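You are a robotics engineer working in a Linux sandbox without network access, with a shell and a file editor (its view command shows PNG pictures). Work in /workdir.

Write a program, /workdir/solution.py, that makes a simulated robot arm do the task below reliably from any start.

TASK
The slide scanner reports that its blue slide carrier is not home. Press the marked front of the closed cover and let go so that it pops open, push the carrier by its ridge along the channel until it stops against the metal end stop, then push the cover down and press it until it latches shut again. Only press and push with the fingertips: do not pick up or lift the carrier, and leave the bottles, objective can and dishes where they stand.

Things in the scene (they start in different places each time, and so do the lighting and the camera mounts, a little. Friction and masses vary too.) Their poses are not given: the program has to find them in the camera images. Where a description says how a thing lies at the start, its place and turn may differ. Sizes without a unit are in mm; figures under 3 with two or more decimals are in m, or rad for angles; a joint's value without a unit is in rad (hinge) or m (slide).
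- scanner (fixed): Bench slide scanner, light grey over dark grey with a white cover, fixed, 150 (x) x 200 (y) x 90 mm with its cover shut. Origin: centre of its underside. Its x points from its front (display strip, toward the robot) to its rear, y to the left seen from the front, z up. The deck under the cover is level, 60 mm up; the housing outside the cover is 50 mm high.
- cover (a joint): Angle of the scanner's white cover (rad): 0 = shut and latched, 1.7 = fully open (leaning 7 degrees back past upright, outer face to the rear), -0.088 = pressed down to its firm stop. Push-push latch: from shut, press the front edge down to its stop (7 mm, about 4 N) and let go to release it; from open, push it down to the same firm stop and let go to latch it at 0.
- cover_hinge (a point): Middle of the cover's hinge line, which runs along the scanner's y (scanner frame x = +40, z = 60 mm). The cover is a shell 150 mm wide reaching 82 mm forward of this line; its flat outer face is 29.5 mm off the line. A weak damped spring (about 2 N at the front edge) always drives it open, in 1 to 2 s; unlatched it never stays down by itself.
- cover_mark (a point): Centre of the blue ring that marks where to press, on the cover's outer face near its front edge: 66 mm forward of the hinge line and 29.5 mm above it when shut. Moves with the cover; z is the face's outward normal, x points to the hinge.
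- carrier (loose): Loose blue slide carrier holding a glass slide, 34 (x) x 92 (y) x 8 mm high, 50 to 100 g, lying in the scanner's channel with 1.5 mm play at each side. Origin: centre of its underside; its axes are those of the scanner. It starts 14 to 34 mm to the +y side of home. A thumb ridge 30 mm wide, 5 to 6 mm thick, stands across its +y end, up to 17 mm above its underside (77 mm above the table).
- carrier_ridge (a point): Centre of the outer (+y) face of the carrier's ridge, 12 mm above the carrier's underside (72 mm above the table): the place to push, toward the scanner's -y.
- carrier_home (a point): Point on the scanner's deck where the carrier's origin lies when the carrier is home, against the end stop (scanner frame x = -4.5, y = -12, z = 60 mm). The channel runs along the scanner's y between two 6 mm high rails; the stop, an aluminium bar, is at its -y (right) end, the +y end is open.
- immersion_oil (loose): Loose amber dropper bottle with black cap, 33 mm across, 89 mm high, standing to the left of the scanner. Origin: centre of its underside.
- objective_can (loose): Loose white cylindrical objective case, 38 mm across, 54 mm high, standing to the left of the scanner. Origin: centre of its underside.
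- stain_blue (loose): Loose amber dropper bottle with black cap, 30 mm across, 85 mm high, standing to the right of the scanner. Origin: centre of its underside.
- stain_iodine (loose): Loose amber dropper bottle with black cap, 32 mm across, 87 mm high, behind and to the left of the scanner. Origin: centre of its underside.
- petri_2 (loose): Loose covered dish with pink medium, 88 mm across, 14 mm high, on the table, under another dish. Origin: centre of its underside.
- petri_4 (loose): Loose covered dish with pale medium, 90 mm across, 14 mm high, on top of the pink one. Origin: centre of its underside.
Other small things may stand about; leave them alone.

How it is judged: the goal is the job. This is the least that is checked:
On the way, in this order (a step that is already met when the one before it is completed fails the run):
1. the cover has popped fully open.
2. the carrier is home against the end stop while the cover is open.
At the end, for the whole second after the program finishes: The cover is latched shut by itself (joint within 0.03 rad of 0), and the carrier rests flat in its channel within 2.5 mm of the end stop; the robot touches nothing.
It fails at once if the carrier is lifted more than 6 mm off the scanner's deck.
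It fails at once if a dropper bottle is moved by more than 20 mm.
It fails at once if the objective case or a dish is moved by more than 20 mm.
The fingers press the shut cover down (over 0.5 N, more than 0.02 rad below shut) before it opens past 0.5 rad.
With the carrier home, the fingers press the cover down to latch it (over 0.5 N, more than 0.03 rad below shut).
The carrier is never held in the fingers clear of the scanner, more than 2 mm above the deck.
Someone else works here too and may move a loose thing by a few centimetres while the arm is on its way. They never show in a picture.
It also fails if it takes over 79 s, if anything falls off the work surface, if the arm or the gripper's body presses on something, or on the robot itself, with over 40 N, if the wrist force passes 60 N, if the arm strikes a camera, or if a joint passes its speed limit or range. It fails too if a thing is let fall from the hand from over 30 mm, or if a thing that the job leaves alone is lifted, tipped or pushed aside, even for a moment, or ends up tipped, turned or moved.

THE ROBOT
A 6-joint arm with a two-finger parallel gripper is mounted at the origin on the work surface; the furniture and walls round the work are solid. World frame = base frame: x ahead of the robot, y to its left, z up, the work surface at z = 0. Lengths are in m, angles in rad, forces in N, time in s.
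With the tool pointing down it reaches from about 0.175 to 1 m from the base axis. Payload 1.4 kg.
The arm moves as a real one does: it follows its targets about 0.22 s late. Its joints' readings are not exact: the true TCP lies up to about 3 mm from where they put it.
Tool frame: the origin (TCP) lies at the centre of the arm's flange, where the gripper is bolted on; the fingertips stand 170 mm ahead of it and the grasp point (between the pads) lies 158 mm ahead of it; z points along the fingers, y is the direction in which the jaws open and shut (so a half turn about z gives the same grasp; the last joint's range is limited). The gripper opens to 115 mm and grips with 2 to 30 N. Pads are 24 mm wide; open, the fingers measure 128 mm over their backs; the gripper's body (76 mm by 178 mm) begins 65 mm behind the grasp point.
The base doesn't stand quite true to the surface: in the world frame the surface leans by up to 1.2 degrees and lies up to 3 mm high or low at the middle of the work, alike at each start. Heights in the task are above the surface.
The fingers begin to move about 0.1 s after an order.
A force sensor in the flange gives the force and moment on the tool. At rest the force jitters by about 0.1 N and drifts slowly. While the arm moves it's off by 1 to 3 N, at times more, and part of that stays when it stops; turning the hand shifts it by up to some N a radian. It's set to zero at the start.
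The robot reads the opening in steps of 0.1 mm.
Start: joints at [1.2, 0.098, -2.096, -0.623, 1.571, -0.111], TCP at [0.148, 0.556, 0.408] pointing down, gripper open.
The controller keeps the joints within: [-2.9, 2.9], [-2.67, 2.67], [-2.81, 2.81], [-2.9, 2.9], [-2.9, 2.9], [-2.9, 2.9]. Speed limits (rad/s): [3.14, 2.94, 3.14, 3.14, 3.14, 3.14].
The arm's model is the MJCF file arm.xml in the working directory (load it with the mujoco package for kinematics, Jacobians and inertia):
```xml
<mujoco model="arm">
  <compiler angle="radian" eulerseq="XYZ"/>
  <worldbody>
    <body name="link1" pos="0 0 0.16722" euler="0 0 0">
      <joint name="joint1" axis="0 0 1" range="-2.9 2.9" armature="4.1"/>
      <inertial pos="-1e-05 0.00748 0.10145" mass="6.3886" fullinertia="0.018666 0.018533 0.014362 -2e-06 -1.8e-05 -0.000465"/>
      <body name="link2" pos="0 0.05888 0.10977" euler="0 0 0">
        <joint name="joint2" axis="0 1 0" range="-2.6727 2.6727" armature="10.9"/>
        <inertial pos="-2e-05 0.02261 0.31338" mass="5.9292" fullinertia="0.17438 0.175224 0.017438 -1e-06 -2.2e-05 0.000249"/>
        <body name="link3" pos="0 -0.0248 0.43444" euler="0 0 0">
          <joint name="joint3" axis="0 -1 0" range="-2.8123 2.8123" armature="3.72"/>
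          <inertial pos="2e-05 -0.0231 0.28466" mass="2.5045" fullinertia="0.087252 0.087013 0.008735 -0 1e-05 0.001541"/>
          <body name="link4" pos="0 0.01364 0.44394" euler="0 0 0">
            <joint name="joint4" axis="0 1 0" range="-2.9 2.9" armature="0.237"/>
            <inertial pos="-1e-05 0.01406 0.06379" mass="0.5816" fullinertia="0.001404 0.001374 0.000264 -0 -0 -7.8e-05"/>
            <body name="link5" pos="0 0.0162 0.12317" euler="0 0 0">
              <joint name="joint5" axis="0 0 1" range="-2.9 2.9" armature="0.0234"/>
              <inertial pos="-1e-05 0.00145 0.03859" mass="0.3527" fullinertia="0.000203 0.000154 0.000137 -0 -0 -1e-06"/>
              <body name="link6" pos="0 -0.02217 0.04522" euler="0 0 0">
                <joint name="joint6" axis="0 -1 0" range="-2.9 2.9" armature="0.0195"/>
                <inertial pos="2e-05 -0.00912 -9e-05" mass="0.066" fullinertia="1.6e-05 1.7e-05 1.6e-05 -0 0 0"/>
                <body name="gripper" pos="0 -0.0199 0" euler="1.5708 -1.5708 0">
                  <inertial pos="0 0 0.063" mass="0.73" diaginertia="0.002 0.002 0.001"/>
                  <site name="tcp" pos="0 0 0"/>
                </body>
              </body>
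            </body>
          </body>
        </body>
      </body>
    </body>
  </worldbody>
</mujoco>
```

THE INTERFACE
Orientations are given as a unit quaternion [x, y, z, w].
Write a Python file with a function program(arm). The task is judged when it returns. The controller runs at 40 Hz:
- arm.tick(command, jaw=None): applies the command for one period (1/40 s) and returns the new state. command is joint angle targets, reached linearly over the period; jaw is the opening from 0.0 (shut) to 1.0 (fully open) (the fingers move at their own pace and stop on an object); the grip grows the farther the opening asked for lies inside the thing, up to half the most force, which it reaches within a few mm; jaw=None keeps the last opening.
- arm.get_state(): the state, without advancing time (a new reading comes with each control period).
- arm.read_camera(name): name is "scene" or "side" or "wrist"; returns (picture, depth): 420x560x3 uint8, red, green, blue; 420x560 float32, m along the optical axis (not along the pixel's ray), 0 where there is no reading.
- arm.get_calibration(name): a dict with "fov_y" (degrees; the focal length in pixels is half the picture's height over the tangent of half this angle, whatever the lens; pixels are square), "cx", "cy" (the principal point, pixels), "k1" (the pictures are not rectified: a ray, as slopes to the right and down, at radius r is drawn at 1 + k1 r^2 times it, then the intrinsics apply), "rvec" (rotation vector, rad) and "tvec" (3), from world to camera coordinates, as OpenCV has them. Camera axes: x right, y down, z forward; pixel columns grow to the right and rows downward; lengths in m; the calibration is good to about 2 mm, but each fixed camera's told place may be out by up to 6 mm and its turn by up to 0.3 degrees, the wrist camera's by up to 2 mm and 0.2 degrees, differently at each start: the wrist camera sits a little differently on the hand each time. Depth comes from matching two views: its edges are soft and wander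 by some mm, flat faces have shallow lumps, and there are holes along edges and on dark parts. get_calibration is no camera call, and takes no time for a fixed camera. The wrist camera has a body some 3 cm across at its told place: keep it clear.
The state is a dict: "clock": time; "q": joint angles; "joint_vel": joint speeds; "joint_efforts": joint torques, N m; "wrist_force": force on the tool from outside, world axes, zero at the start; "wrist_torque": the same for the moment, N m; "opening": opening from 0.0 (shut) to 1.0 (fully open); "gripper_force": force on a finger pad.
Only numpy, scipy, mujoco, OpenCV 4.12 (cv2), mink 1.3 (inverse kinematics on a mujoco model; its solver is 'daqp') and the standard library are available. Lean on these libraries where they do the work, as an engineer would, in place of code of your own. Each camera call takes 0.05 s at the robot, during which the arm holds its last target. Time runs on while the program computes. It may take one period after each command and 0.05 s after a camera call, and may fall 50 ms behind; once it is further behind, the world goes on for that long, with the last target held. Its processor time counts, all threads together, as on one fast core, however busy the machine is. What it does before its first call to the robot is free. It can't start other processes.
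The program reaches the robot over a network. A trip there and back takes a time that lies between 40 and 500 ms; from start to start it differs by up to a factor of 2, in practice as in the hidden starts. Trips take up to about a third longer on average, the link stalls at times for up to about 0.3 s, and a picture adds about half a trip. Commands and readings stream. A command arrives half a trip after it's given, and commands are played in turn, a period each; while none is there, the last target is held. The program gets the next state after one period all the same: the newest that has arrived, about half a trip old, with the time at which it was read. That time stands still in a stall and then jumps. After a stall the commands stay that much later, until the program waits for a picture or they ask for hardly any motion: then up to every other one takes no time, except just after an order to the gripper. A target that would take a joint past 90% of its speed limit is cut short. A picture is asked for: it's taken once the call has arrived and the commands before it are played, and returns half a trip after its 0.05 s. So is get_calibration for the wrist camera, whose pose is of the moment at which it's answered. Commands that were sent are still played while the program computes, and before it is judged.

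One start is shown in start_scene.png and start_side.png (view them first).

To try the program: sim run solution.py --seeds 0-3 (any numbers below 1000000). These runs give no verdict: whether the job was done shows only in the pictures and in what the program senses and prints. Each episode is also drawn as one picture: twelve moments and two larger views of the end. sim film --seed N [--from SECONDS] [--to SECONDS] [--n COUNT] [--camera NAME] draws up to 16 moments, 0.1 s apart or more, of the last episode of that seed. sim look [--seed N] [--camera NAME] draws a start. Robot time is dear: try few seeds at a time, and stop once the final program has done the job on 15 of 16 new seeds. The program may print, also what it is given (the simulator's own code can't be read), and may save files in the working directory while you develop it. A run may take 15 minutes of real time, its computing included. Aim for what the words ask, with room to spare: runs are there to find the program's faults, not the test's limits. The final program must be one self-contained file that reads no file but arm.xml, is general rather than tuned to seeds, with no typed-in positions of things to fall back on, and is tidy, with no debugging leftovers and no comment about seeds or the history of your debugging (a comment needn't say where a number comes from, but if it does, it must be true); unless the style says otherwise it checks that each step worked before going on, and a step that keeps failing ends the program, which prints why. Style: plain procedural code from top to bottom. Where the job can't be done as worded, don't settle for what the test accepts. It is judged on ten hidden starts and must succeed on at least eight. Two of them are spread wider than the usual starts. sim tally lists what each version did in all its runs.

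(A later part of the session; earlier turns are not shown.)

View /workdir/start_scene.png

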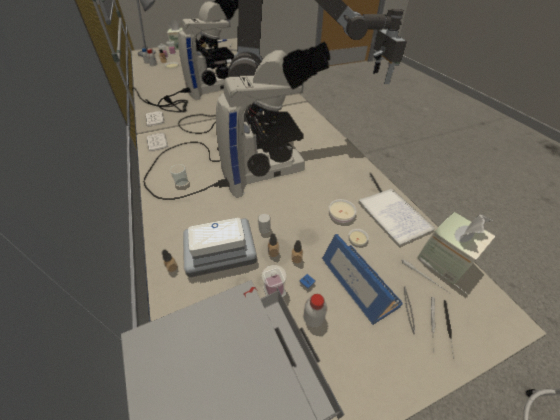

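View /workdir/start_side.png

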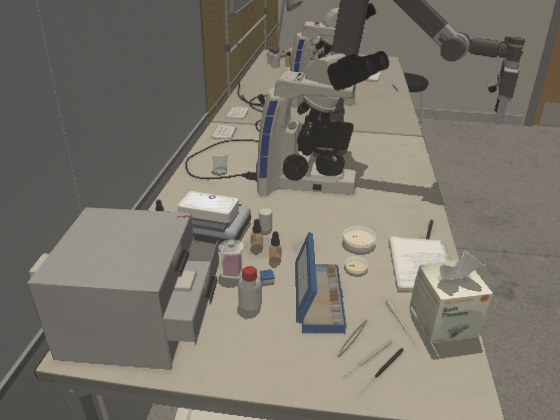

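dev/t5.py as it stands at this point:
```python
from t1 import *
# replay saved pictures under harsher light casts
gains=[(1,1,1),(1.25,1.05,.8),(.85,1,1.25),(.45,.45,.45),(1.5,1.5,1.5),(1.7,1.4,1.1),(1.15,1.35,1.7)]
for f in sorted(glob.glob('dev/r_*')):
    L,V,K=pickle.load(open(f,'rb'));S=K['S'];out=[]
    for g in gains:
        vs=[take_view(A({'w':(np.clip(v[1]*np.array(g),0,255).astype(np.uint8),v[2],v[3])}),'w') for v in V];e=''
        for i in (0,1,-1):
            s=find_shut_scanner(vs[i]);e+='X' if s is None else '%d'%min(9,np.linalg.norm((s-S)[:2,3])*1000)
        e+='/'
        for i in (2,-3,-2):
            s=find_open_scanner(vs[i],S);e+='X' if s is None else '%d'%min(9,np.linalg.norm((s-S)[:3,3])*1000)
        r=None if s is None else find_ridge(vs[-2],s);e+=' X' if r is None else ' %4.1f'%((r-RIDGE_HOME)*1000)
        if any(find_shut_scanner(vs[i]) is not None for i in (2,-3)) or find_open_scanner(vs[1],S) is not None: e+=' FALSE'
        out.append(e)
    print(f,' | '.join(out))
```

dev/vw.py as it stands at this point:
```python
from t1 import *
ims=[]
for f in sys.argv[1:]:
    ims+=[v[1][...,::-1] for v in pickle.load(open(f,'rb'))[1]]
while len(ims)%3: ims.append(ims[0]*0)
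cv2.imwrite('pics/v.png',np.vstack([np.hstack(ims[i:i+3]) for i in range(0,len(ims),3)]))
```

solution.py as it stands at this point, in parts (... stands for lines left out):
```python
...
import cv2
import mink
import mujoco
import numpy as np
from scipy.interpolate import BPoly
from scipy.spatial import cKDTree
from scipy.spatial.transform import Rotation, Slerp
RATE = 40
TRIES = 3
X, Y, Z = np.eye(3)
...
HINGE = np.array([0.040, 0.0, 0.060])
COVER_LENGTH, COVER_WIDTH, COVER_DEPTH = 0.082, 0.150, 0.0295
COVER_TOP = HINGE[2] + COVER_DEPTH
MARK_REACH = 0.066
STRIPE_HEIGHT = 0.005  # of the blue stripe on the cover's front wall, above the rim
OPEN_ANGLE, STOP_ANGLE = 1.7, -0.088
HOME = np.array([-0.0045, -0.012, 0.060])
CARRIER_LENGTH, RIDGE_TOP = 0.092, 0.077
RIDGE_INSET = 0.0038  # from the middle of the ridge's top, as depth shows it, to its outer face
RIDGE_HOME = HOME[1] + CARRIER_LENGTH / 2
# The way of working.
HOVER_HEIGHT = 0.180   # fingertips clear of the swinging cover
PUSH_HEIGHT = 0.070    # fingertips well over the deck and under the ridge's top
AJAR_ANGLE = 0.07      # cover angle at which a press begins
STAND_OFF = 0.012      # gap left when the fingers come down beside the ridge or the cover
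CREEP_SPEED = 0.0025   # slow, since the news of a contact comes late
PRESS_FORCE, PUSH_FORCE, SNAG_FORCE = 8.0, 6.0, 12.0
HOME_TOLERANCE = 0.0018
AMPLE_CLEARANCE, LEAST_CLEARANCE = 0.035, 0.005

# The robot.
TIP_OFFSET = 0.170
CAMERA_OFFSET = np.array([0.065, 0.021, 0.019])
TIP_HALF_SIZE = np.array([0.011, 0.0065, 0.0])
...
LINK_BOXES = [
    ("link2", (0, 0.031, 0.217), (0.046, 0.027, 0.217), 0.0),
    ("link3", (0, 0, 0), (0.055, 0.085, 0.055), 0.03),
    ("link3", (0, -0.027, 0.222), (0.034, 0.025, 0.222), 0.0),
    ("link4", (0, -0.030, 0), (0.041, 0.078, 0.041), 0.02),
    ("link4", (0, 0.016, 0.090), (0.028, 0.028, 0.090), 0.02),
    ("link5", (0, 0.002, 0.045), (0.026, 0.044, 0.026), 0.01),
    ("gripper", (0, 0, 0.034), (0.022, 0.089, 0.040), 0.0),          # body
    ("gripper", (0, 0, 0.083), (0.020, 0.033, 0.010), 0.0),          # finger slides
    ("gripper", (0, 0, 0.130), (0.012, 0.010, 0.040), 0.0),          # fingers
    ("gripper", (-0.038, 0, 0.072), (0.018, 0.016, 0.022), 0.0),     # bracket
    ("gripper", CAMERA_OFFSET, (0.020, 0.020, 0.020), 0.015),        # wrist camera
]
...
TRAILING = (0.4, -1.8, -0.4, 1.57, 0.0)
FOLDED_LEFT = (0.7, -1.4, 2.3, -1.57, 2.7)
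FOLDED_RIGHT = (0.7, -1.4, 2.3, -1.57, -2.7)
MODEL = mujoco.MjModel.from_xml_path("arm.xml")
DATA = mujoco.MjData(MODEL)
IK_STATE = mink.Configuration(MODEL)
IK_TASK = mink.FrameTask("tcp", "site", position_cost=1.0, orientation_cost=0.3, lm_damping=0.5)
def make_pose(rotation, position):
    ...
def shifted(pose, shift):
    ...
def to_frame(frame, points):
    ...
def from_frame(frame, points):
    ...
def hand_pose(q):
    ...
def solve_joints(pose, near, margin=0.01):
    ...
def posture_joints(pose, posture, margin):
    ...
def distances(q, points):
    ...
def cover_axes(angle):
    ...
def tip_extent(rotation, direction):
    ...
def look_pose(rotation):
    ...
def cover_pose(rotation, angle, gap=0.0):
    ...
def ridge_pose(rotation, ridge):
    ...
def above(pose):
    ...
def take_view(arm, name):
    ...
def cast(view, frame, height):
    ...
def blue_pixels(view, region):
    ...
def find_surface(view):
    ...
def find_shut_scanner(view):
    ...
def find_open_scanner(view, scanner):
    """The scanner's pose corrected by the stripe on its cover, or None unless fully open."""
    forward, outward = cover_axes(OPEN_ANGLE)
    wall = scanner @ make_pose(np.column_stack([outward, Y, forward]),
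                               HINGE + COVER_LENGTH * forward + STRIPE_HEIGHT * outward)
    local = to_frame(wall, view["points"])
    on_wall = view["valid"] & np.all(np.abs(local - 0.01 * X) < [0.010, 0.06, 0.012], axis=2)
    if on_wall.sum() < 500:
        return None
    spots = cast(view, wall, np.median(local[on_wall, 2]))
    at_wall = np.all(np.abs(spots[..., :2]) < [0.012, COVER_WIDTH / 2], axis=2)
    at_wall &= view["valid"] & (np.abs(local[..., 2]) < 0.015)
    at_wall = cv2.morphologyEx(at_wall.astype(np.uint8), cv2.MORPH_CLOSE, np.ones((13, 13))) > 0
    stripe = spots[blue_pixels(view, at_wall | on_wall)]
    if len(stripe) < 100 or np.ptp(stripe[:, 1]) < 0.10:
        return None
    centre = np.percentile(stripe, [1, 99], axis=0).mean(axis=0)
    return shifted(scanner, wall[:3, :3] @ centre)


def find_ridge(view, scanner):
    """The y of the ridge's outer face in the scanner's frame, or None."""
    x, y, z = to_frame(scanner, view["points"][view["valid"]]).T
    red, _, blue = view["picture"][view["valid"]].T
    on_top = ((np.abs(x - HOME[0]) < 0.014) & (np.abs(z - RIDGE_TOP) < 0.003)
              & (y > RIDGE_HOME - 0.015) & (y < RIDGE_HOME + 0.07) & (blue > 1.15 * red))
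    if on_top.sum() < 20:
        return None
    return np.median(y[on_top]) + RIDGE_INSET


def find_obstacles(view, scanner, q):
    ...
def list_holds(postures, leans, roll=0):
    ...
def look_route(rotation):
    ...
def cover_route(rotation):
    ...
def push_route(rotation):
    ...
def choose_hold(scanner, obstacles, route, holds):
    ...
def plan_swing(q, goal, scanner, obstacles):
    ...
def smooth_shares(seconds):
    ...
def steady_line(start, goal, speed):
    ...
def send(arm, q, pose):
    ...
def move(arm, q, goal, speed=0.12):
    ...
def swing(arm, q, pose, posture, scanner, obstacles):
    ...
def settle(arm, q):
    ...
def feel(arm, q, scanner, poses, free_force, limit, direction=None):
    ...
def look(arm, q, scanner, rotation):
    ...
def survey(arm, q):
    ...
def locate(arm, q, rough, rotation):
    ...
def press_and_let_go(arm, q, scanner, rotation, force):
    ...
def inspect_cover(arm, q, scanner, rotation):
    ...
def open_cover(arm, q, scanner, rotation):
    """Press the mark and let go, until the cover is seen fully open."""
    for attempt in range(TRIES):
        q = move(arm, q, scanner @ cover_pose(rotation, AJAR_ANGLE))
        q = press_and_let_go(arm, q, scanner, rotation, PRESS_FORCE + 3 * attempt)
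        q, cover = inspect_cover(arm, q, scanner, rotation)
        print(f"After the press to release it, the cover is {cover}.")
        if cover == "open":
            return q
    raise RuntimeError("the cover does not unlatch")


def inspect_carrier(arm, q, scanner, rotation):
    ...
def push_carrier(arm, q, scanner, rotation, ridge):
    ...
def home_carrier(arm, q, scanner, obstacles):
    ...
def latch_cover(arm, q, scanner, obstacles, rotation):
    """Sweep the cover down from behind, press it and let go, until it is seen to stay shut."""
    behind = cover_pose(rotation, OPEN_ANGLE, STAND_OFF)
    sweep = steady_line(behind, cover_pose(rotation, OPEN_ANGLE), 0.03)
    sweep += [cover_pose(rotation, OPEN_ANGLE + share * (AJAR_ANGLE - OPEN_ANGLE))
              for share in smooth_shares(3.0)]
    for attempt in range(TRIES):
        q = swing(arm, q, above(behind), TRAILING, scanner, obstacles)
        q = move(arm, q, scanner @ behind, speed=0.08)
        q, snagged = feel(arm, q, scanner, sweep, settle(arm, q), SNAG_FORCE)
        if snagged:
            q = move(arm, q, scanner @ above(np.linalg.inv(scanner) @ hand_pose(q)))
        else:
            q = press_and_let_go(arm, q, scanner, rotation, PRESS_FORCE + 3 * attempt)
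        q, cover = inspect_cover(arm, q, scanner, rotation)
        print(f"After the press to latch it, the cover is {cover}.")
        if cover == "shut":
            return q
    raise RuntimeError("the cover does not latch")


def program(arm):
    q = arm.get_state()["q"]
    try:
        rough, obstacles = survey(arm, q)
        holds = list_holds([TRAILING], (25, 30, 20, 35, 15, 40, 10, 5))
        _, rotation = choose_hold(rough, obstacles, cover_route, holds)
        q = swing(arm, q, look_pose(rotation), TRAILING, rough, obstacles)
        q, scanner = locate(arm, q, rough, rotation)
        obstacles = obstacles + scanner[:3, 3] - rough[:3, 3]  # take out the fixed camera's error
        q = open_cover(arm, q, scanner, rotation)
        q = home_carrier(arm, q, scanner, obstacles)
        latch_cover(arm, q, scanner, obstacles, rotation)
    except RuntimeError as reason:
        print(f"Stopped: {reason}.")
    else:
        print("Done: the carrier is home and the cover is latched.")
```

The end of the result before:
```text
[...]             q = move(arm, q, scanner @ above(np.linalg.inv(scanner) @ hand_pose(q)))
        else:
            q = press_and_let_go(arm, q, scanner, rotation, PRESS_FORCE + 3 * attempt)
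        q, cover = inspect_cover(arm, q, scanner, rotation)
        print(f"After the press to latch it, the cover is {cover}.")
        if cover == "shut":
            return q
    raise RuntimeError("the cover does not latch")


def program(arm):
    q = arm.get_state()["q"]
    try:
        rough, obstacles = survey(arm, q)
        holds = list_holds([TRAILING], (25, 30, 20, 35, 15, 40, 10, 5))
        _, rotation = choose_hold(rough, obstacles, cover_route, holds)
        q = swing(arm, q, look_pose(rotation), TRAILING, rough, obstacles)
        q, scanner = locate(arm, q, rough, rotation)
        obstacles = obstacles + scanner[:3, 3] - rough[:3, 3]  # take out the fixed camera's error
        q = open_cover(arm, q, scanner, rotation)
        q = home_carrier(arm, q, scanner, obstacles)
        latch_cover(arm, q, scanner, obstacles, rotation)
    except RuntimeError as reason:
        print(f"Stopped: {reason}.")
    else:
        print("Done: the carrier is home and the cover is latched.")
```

```bash
cd /workdir; sed -i 's/(25, 30, 20, 35, 15, 40, 10, 5)/(25, 30, 20, 35, 15, 40, 10, 45, 5)/; s/After the press to release it,/After the try to open it,/; s/After the press to latch it,/After the try to latch it,/' solution.py dev/solution_dbg.py
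python - <<'E'
s=open('dev/solution_dbg.py').read().replace('(25, 30, 20, 35, 15, 40, 10, 45, 5)','(45,)')
s=s.replace('''            q = press_and_let_go(arm, q, scanner, rotation, PRESS_FORCE + 3 * attempt)''','''            q = press_and_let_go(arm, q, scanner, rotation, PRESS_FORCE + 3 * attempt if attempt else -5)''')
open('dev/run.py','w').write(s+open('dev/wrap.py').read())
E
sim run dev/run.py --seeds 50 | tee dev/last.txt; python dev/chk.py dev/last.txt
```

```text
seed 50: ran (62.34 s, 0.82 s of it while the program computed)
  peaks (forces smoothed over 0.04 s; joint_speed as a share of its limit): {'wrist_N': 17.83, 'joint_speed': 0.68}
  printed:
    cover_route 0.0 [45.  0.] 61
    swing 0.45 48
    scanner [ 523.6 -108.5   -1.9] [1.  2.1] [-0.4 -4.2  2.6]
    felt 11.9 [0.2 1.3 8.3] [-36.9  -0.1  90.5]
    After the try to open it, the cover is open.
    push_route 2.7 [-10.  10.] 40
    look_route 2.7 [0. 0.] 46
    swing 0.25 37
    ridge 27.1 shift [-1.3 -0.6  0.5]
    The carrier is 27.1 mm from home.
    felt 29.3 [-0.5  6.1 -0.3] [-4.6 42.6 70. ]
    ridge 0.9 shift [ 0.2 -0.1 -0. ]
    The carrier is 0.9 mm from home.
    swing 0.25 42
    felt 42.0 [-0.1  0.2 -0.1] [-30.8  -0.  102.3]
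    After the try to latch it, the cover is open.
    swing 0.1 20
    felt 57.6 [-1.4  2.1 11. ] [-36.9  -0.1  90.3]
    After the try to latch it, the cover is shut.
    Done: the carrier is home and the cover is latched.
    dev/r_140464.pkl
seed 50 drawn, picture: /workdir/pics/film_18_50.png
1 run
50 looks 6 clear tall 40 low 51 mm free-air force jump 2.4 N
```

```bash
cd /workdir; python dev/t5.py | cut -c1-95; python - <<'E'
for f in ('solution.py','dev/solution_dbg.py'):
    s=open(f).read()
    s=s.replace('''    wall = scanner @ make_pose(np.column_stack([outward, Y, forward]),
                               HINGE + COVER_LENGTH * forward + STRIPE_HEIGHT * outward)
''','''    middle = HINGE + COVER_LENGTH * forward + STRIPE_HEIGHT * outward
    wall = scanner @ make_pose(np.column_stack([outward, Y, forward]), middle)
''')
    s=s.replace('''    centre = np.percentile(stripe, [1, 99], axis=0).mean(axis=0)
    return shifted(scanner, wall[:3, :3] @ centre)
''','''    centre = from_frame(wall, np.percentile(stripe, [1, 99], axis=0).mean(axis=0))
    line = cv2.fitLine(stripe[:, :2].astype(np.float32) * 1000, cv2.DIST_HUBER, 0, 0.01, 0.001)
    rotation = scanner[:3, :3] @ Rotation.from_euler("z", -line[0, 0] / line[1, 0]).as_matrix()
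    return make_pose(rotation, centre - rotation @ middle)
''')
    open(f,'w').write(s)
E
echo; python dev/t5.py | cut -c1-95
```

```text
dev/r_101035.pkl 700/010 -0.5 | 700/011 -0.2 | 700/010 -0.5 | 700/011 -0.3 | 700/010 -0.5 | X00
dev/r_108637.pkl 200/011  0.4 | 200/011  0.7 | 200/011  0.4 | 200/011  0.4 | 200/011 -0.0 | X11
dev/r_108715.pkl 000/011  0.6 | 100/011  0.6 | 100/011  0.6 | 000/011  0.5 | 100/011  0.6 | X10
dev/r_115390.pkl 400/111 -0.1 | 400/111 -0.0 | 400/111 -0.1 | 400/111 -0.0 | 400/111 -0.1 | X00
dev/r_131212.pkl 800/111  0.2 | 701/111  0.1 | 800/111  0.2 | 800/111  0.1 | 700/111  0.1 | X11
dev/r_133629.pkl 400/121 -0.3 | 400/111 -0.4 | 200/121 -0.3 | 400/121 -0.3 | 400/111 -0.2 | X11
dev/r_137401.pkl 700/111 -0.7 | 600/111 -0.8 | 700/111 -0.7 | 700/111 -0.7 | 600/111 -0.7 | XX2
dev/r_140464.pkl 400/111 X | 300/111 X | 400/111 X | 400/111 X | 300/111 X | X10/111 X | 400/11
dev/r_154610.pkl 600/000  0.1 | 700/000  0.0 | 600/000  0.1 | 600/000  0.1 | 700/000  0.2 | X11
dev/r_157335.pkl 500/011  0.0 | 500/011  0.0 | 500/011  0.0 | 500/011 -0.1 | 400/011 -0.2 | X14
dev/r_74922.pkl 300/000  0.2 | 300/000  0.2 | 300/000  0.2 | 300/000  0.2 | 200/000  0.2 | X10/

dev/r_101035.pkl 700/011 -0.2 | 700/011  0.1 | 700/010 -0.3 | 700/011  0.0 | 700/011 -0.2 | X00
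dev/r_108637.pkl 200/011  0.7 | 200/011  1.0 | 200/011  0.7 | 200/011  0.7 | 200/011  0.3 | X11
dev/r_108715.pkl 000/011  0.7 | 100/011  0.7 | 100/011  0.7 | 000/011  0.6 | 100/011  0.7 | X10
dev/r_115390.pkl 400/111 -0.2 | 400/111 -0.1 | 400/111 -0.3 | 400/111 -0.1 | 400/111 -0.2 | X00
dev/r_131212.pkl 800/111  0.2 | 701/111  0.1 | 800/111  0.2 | 800/111  0.1 | 700/111  0.1 | X11
dev/r_133629.pkl 400/111  0.0 | 400/111 -0.0 | 200/111  0.2 | 400/111  0.0 | 400/111  0.2 | X11
dev/r_137401.pkl 700/111 -0.7 | 600/111 -0.8 | 700/111 -0.6 | 700/111 -0.7 | 600/111 -0.7 | XX2
dev/r_140464.pkl 400/111 X | 300/111 X | 400/111 X | 400/111 X | 300/111 X | X10/111 X | 400/11
dev/r_154610.pkl 600/000 -0.3 | 700/000 -0.4 | 600/000 -0.3 | 600/000 -0.2 | 700/000 -0.1 | X11
dev/r_157335.pkl 500/011 -0.1 | 500/011 -0.1 | 500/011 -0.1 | 500/010 -0.2 | 400/010 -0.3 | X14
dev/r_74922.pkl 300/000  0.4 | 300/000  0.4 | 300/000  0.4 | 300/000  0.4 | 200/000  0.4 | X10/
```

```bash
cd /workdir; python - <<'E'
s=open('solution.py').read()
a=s.index('    centre = from_frame(wall');b=s.index('\n\ndef find_ridge')
s=s[:a]+'''    centre = np.percentile(stripe, [1, 99], axis=0).mean(axis=0)
    return shifted(scanner, wall[:3, :3] @ centre)
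'''+s[b:]
s=s.replace('HOME_TOLERANCE = 0.0018','HOME_TOLERANCE = 0.002')
open('solution.py','w').write(s)
E
sim run solution.py --seeds 1000-1007 | tee dev/f1.txt
cat > dev/ends.py <<'E'
import sys,re,cv2,numpy as np
fs=re.findall(r'(/workdir/pics/film\S+)',open(sys.argv[1]).read());R=[]
for f in fs:
    i=cv2.imread(f);c=lambda y,x:cv2.resize(i[y+70:y+200,x+60:x+260],(400,260),interpolation=cv2.INTER_CUBIC)
    r=np.hstack([c(0,0),c(450,900),cv2.resize(i[675:,:600],(346,260),interpolation=cv2.INTER_AREA)]);cv2.putText(r,f.split('_')[-1][:-4],(3,250),0,.6,(0,255,255),2);R.append(r)
cv2.imwrite('pics/v.png',np.vstack([np.hstack(R[i:i+2]) for i in range(0,len(R),2)]))
E
python dev/ends.py dev/f1.txt
```

View /workdir/pics/v.png

```text
seed 1000: ran (54.35 s, 1.04 s of it while the program computed)
  peaks (forces smoothed over 0.04 s; joint_speed as a share of its limit): {'wrist_N': 15.28, 'joint_speed': 0.7}
  printed:
    After the try to open it, the cover is open.
    The carrier is 17.8 mm from home.
    The carrier is 0.5 mm from home.
    After the try to latch it, the cover is shut.
    Done: the carrier is home and the cover is latched.
seed 1001: ran (47.44 s, 0.97 s of it while the program computed)
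  peaks (forces smoothed over 0.04 s; joint_speed as a share of its limit): {'wrist_N': 14.45, 'joint_speed': 0.37}
  printed:
    After the try to open it, the cover is open.
    The carrier is 18.7 mm from home.
    The carrier is 0.7 mm from home.
    After the try to latch it, the cover is shut.
    Done: the carrier is home and the cover is latched.
seed 1002: ran (54.85 s, 1.05 s of it while the program computed)
  peaks (forces smoothed over 0.04 s; joint_speed as a share of its limit): {'wrist_N': 14.46, 'joint_speed': 0.69}
  printed:
    After the try to open it, the cover is open.
    The carrier is 25.0 mm from home.
    The carrier is 0.0 mm from home.
    After the try to latch it, the cover is shut.
    Done: the carrier is home and the cover is latched.
seed 1003: ran (54.8 s, 1.16 s of it while the program computed)
  peaks (forces smoothed over 0.04 s; joint_speed as a share of its limit): {'wrist_N': 13.63, 'joint_speed': 0.69}
  printed:
    After the try to open it, the cover is open.
    The carrier is 28.3 mm from home.
    The carrier is 0.1 mm from home.
    After the try to latch it, the cover is shut.
    Done: the carrier is home and the cover is latched.
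seed 1004: ran (54.98 s, 1.0 s of it while the program computed)
  peaks (forces smoothed over 0.04 s; joint_speed as a share of its limit): {'wrist_N': 15.04, 'joint_speed': 0.69}
  printed:
    After the try to open it, the cover is open.
    The carrier is 31.2 mm from home.
    The carrier is 0.8 mm from home.
    After the try to latch it, the cover is shut.
    Done: the carrier is home and the cover is latched.
seed 1005: ran (50.12 s, 0.72 s of it while the program computed)
  peaks (forces smoothed over 0.04 s; joint_speed as a share of its limit): {'wrist_N': 13.32, 'joint_speed': 0.37}
  printed:
    After the try to open it, the cover is open.
    The carrier is 33.2 mm from home.
    The carrier is -0.2 mm from home.
    After the try to latch it, the cover is shut.
    Done: the carrier is home and the cover is latched.
seed 1006: ran (51.63 s, 0.94 s of it while the program computed)
  peaks (forces smoothed over 0.04 s; joint_speed as a share of its limit): {'wrist_N': 13.18, 'joint_speed': 0.69}
  printed:
    After the try to open it, the cover is open.
    The carrier is 21.0 mm from home.
    The carrier is 0.1 mm from home.
    After the try to latch it, the cover is shut.
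    Done: the carrier is home and the cover is latched.
seed 1007: ran (54.31 s, 0.82 s of it while the program computed)
  peaks (forces smoothed over 0.04 s; joint_speed as a share of its limit): {'wrist_N': 15.53, 'joint_speed': 0.7}
  printed:
    After the try to open it, the cover is open.
    The carrier is 32.3 mm from home.
    The carrier is 1.0 mm from home.
    After the try to latch it, the cover is shut.
    Done: the carrier is home and the cover is latched.
seed 1000 drawn, picture: /workdir/pics/film_26_1000.png
seed 1001 drawn, picture: /workdir/pics/film_26_1001.png
seed 1002 drawn, picture: /workdir/pics/film_26_1002.png
seed 1003 drawn, picture: /workdir/pics/film_26_1003.png
seed 1004 drawn, picture: /workdir/pics/film_26_1004.png
seed 1005 drawn, picture: /workdir/pics/film_26_1005.png
seed 1006 drawn, picture: /workdir/pics/film_26_1006.png
seed 1007 drawn, picture: /workdir/pics/film_26_1007.png
8 run
```

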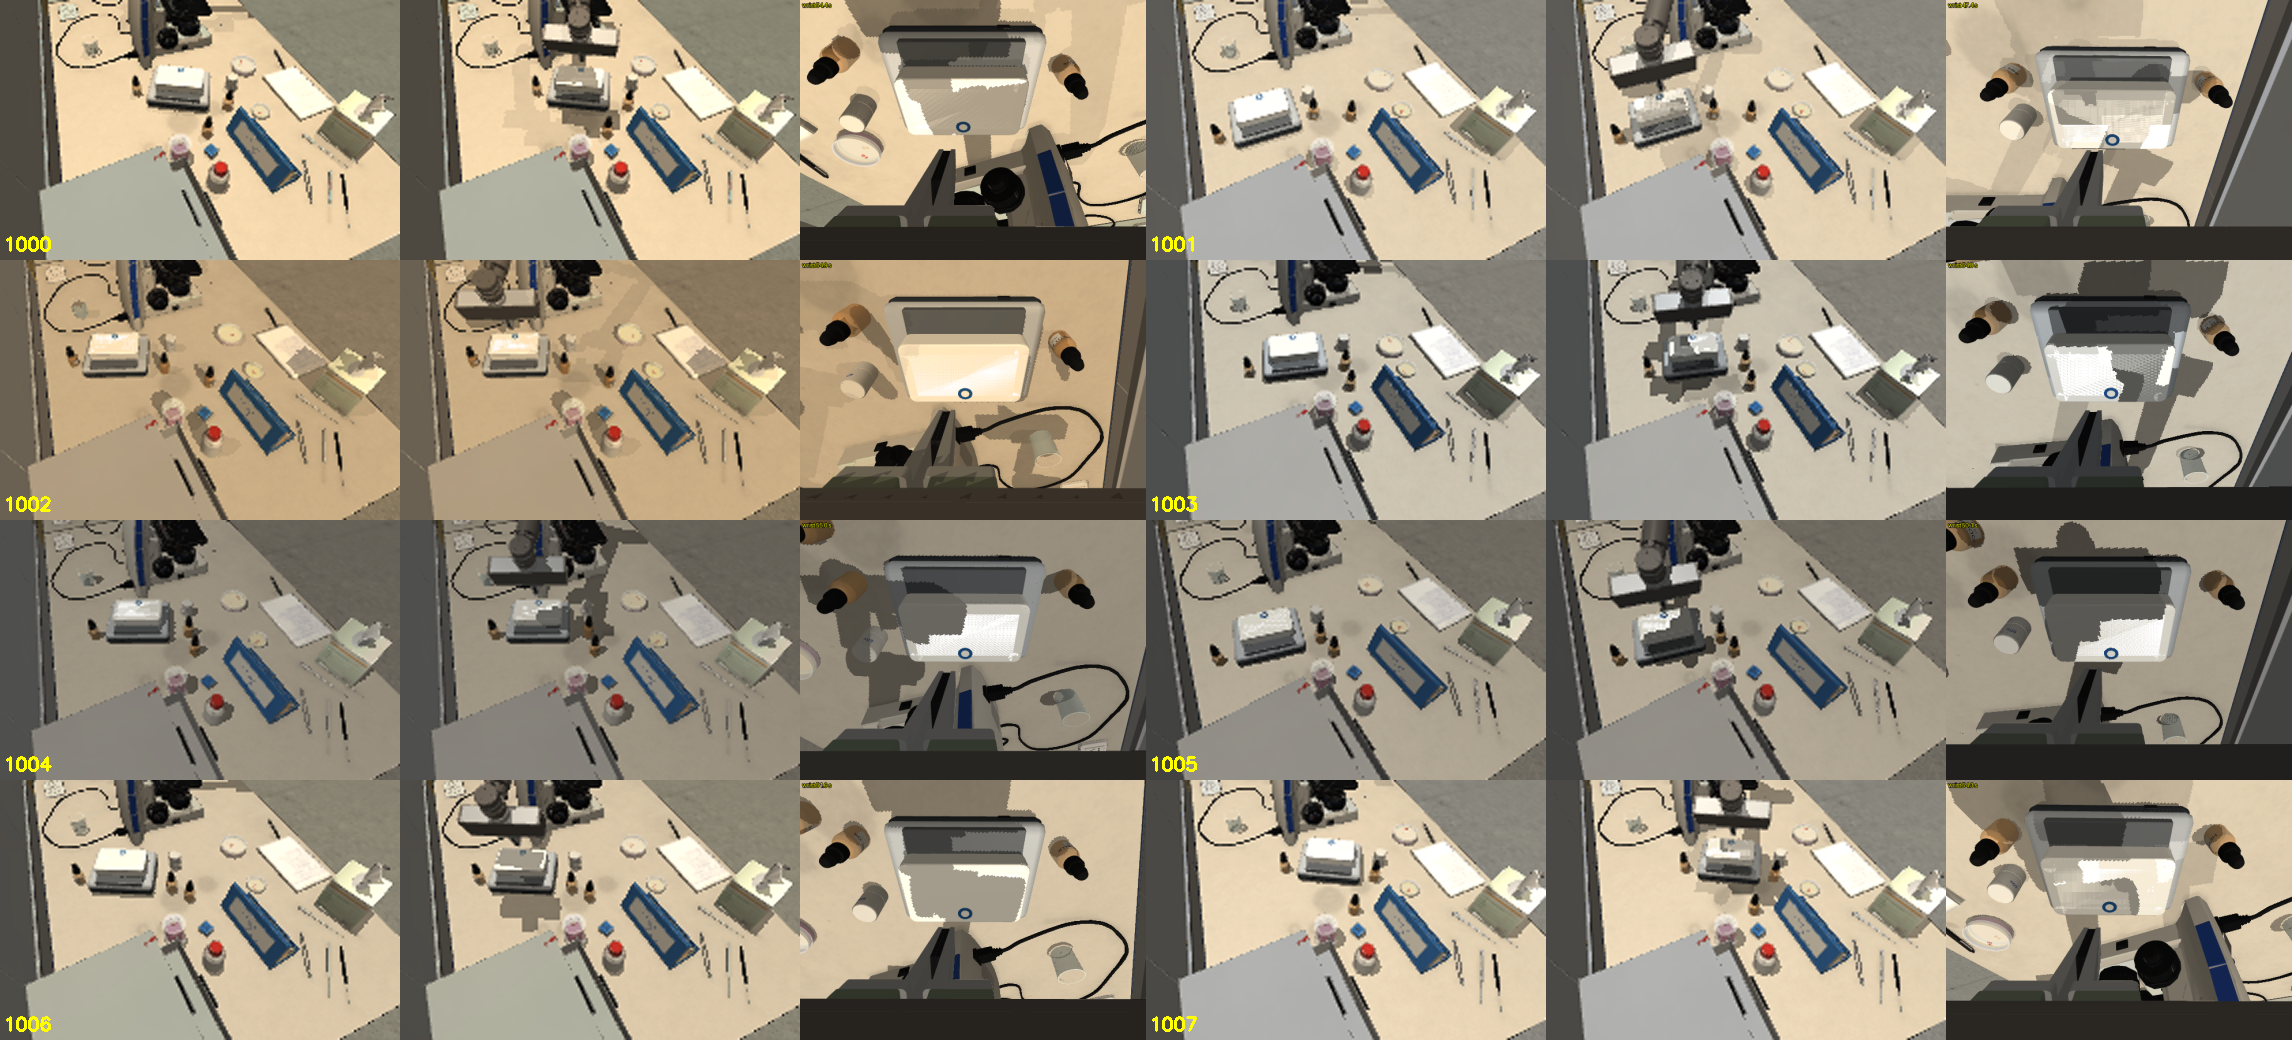

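```bash
cd /workdir; sim film --seed 1007 --from 25 --to 34 --n 12 --camera wrist | tee dev/fl.txt; cp $(awk '{print $NF}' dev/fl.txt | tail -1) pics/push.png; sim run solution.py --seeds 1008-1015 | tee dev/f2.txt | grep -v drawn; python dev/ends.py dev/f2.txt; sim tally
```

View /workdir/pics/push.png

View /workdir/pics/v.png

```text
picture: /workdir/pics/part_1_1007.png
seed 1008: ran (51.95 s, 0.76 s of it while the program computed)
  peaks (forces smoothed over 0.04 s; joint_speed as a share of its limit): {'wrist_N': 15.09, 'joint_speed': 0.37}
  printed:
    After the try to open it, the cover is open.
    The carrier is 30.2 mm from home.
    The carrier is 0.2 mm from home.
    After the try to latch it, the cover is shut.
    Done: the carrier is home and the cover is latched.
seed 1009: ran (54.33 s, 0.72 s of it while the program computed)
  peaks (forces smoothed over 0.04 s; joint_speed as a share of its limit): {'wrist_N': 14.62, 'joint_speed': 0.7}
  printed:
    After the try to open it, the cover is open.
    The carrier is 25.6 mm from home.
    The carrier is -0.1 mm from home.
    After the try to latch it, the cover is shut.
    Done: the carrier is home and the cover is latched.
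seed 1010: ran (54.41 s, 0.81 s of it while the program computed)
  peaks (forces smoothed over 0.04 s; joint_speed as a share of its limit): {'wrist_N': 16.19, 'joint_speed': 0.68}
  printed:
    After the try to open it, the cover is open.
    The carrier is 28.7 mm from home.
    The carrier is -0.1 mm from home.
    After the try to latch it, the cover is shut.
    Done: the carrier is home and the cover is latched.
seed 1011: ran (53.18 s, 0.89 s of it while the program computed)
  peaks (forces smoothed over 0.04 s; joint_speed as a share of its limit): {'wrist_N': 14.31, 'joint_speed': 0.69}
  printed:
    After the try to open it, the cover is open.
    The carrier is 21.9 mm from home.
    The carrier is 0.4 mm from home.
    After the try to latch it, the cover is shut.
    Done: the carrier is home and the cover is latched.
seed 1012: ran (54.25 s, 0.66 s of it while the program computed)
  peaks (forces smoothed over 0.04 s; joint_speed as a share of its limit): {'wrist_N': 18.35, 'joint_speed': 0.37}
  printed:
    After the try to open it, the cover is open.
    The carrier is 26.7 mm from home.
    The carrier is -0.1 mm from home.
    After the try to latch it, the cover is shut.
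    Done: the carrier is home and the cover is latched.
seed 1013: ran (49.94 s, 0.77 s of it while the program computed)
  peaks (forces smoothed over 0.04 s; joint_speed as a share of its limit): {'wrist_N': 14.5, 'joint_speed': 0.36}
  printed:
    After the try to open it, the cover is open.
    The carrier is 18.5 mm from home.
    The carrier is 0.2 mm from home.
    After the try to latch it, the cover is shut.
    Done: the carrier is home and the cover is latched.
seed 1014: ran (56.23 s, 1.27 s of it while the program computed)
  peaks (forces smoothed over 0.04 s; joint_speed as a share of its limit): {'wrist_N': 16.13, 'joint_speed': 0.69}
  printed:
    After the try to open it, the cover is open.
    The carrier is 18.2 mm from home.
    The carrier is -0.1 mm from home.
    After the try to latch it, the cover is shut.
    Done: the carrier is home and the cover is latched.
seed 1015: ran (47.3 s, 0.81 s of it while the program computed)
  peaks (forces smoothed over 0.04 s; joint_speed as a share of its limit): {'wrist_N': 12.61, 'joint_speed': 0.37}
  printed:
    After the try to open it, the cover is open.
    The carrier is 16.8 mm from home.
    The carrier is -0.1 mm from home.
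    After the try to latch it, the cover is shut.
    Done: the carrier is home and the cover is latched.
8 run
version 1, dev/p0.py: 4 runs, on seeds 0-3; peak wrist force 0 N, highest fall 0 mm, largest shift of a thing to be left alone 0 mm
version 2, dev/p1.py: 1 runs, on seeds 0; peak wrist force 0 N, highest fall 0 mm, largest shift of a thing to be left alone 0 mm
version 3, dev/run.py: 1 runs, on seeds 20; peak wrist force 17 N, highest fall 0 mm, largest shift of a thing to be left alone 0 mm
version 4, dev/run.py: 1 runs, on seeds 20; peak wrist force 0 N, highest fall 0 mm, largest shift of a thing to be left alone 0 mm
version 5, dev/run.py: 1 runs, on seeds 20; peak wrist force 14 N, highest fall 0 mm, largest shift of a thing to be left alone 1 mm
version 6, dev/run.py: 4 runs, on seeds 8,11,34,53; peak wrist force 16 N, highest fall 0 mm, largest shift of a thing to be left alone 1 mm
version 7, dev/run.py: 5 runs, on seeds 0,15,30,51,60; peak wrist force 18 N, highest fall 0 mm, largest shift of a thing to be left alone 0 mm
version 8, dev/run.py: 1 runs, on seeds 50; peak wrist force 18 N, highest fall 0 mm, largest shift of a thing to be left alone 0 mm
version 9, solution.py as it stands: 16 runs, on seeds 1000-1015; peak wrist force 18 N, highest fall 0 mm, largest shift of a thing to be left alone 1 mm
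```

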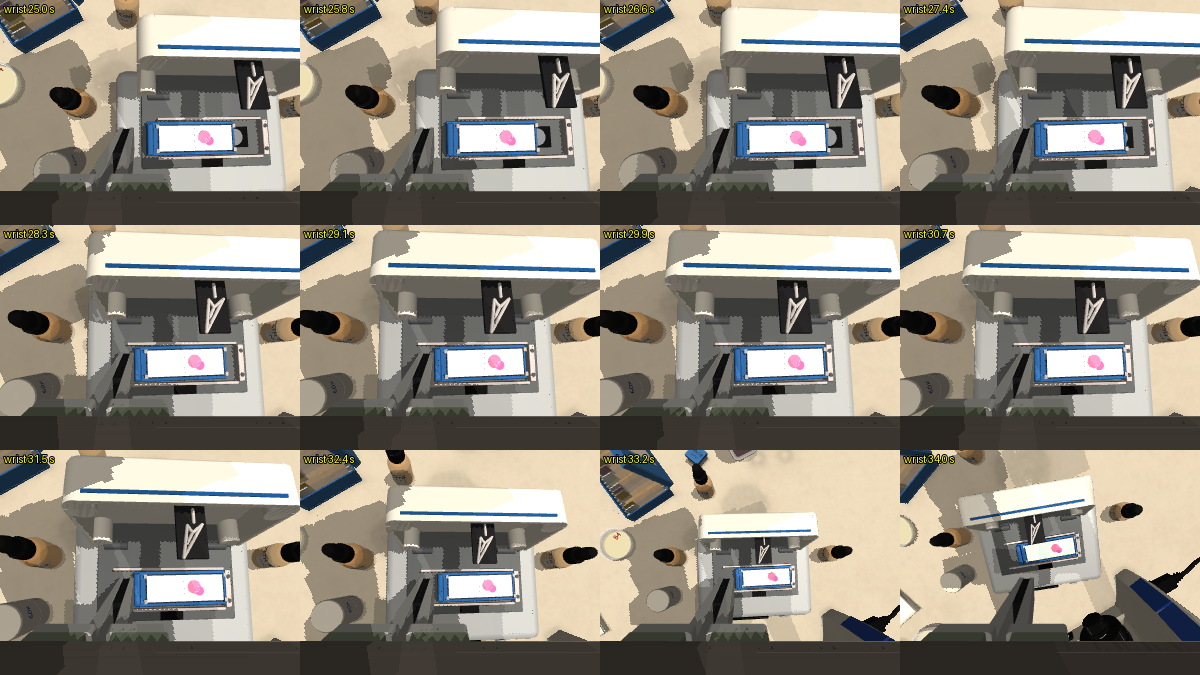

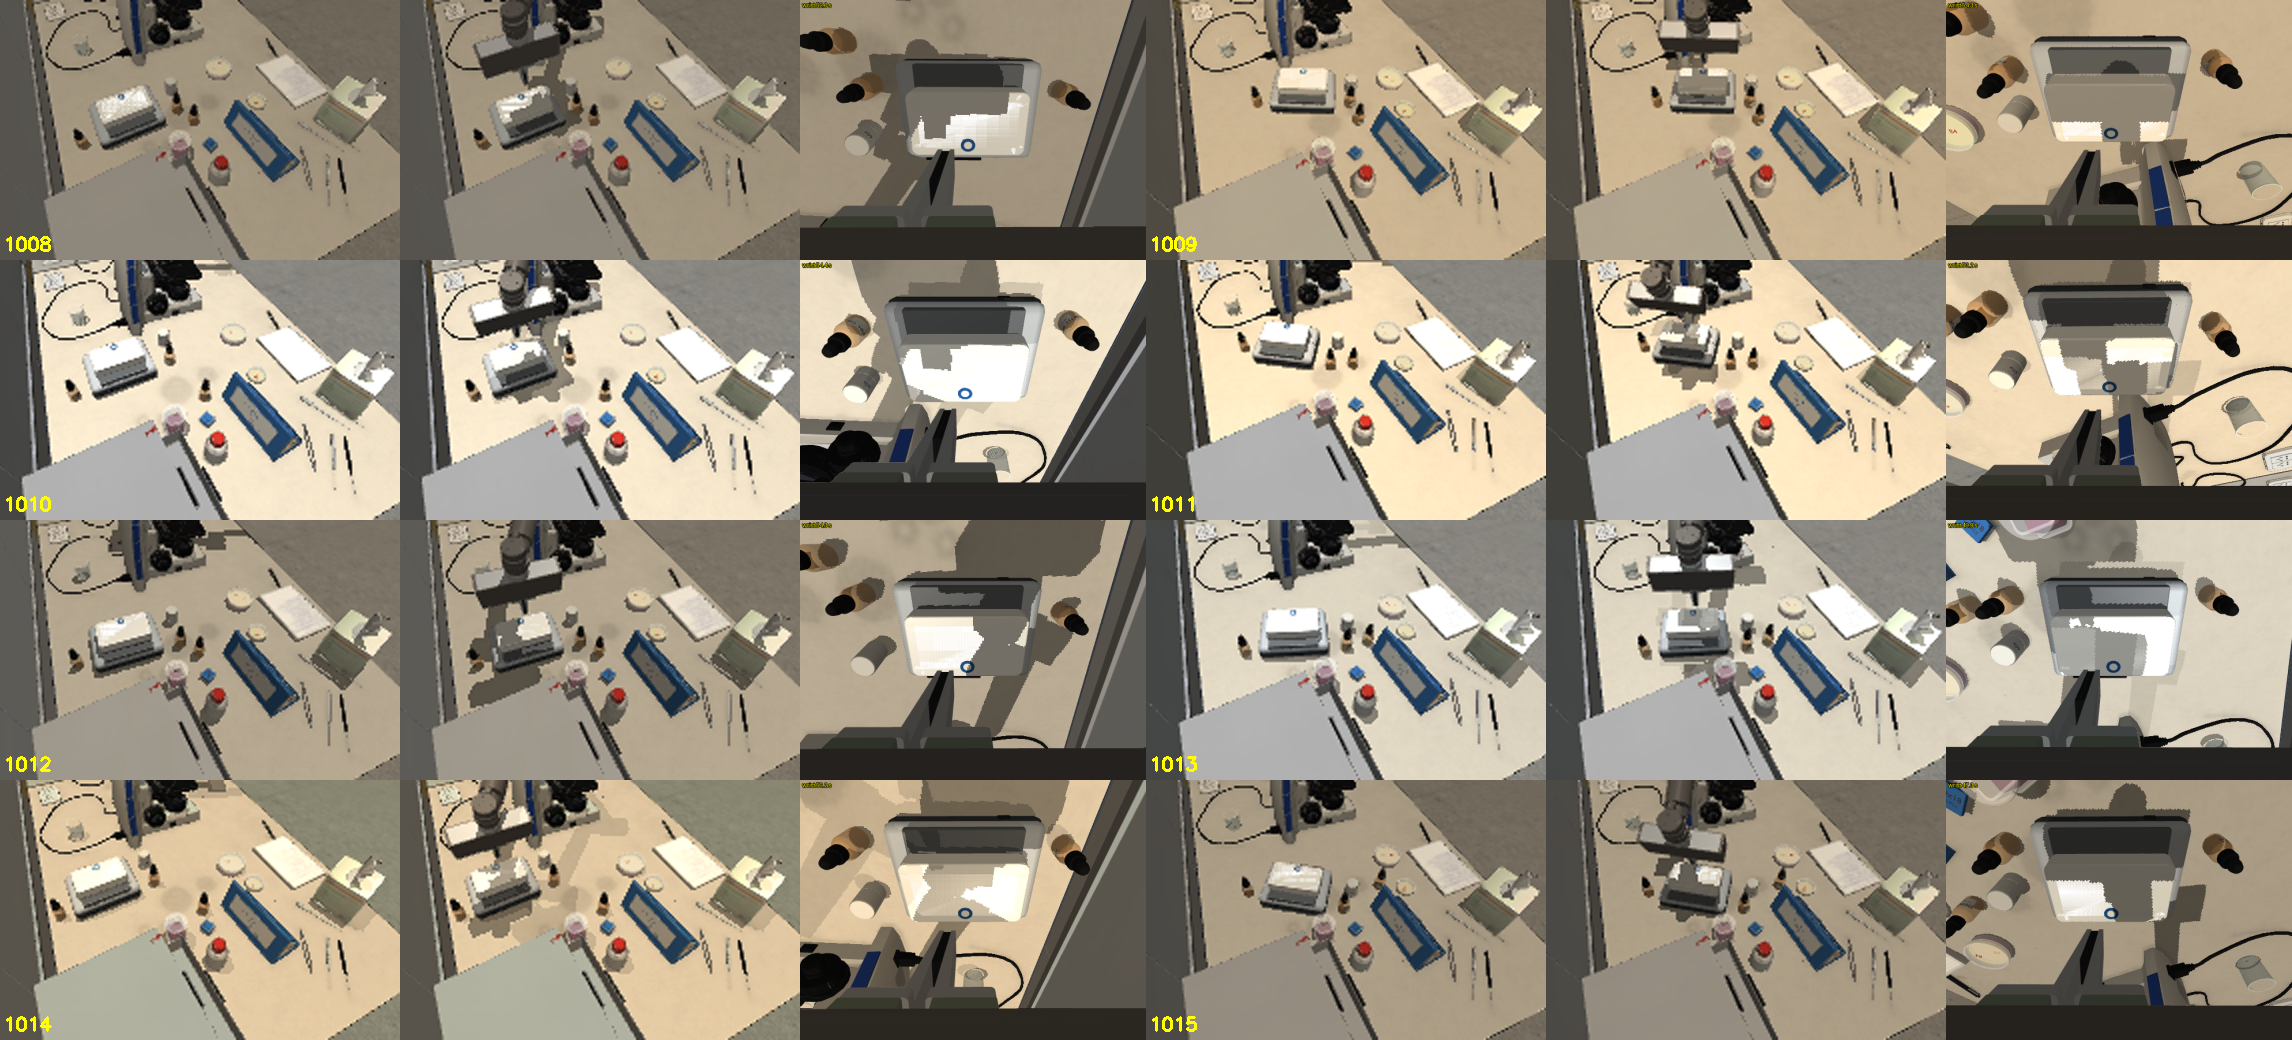

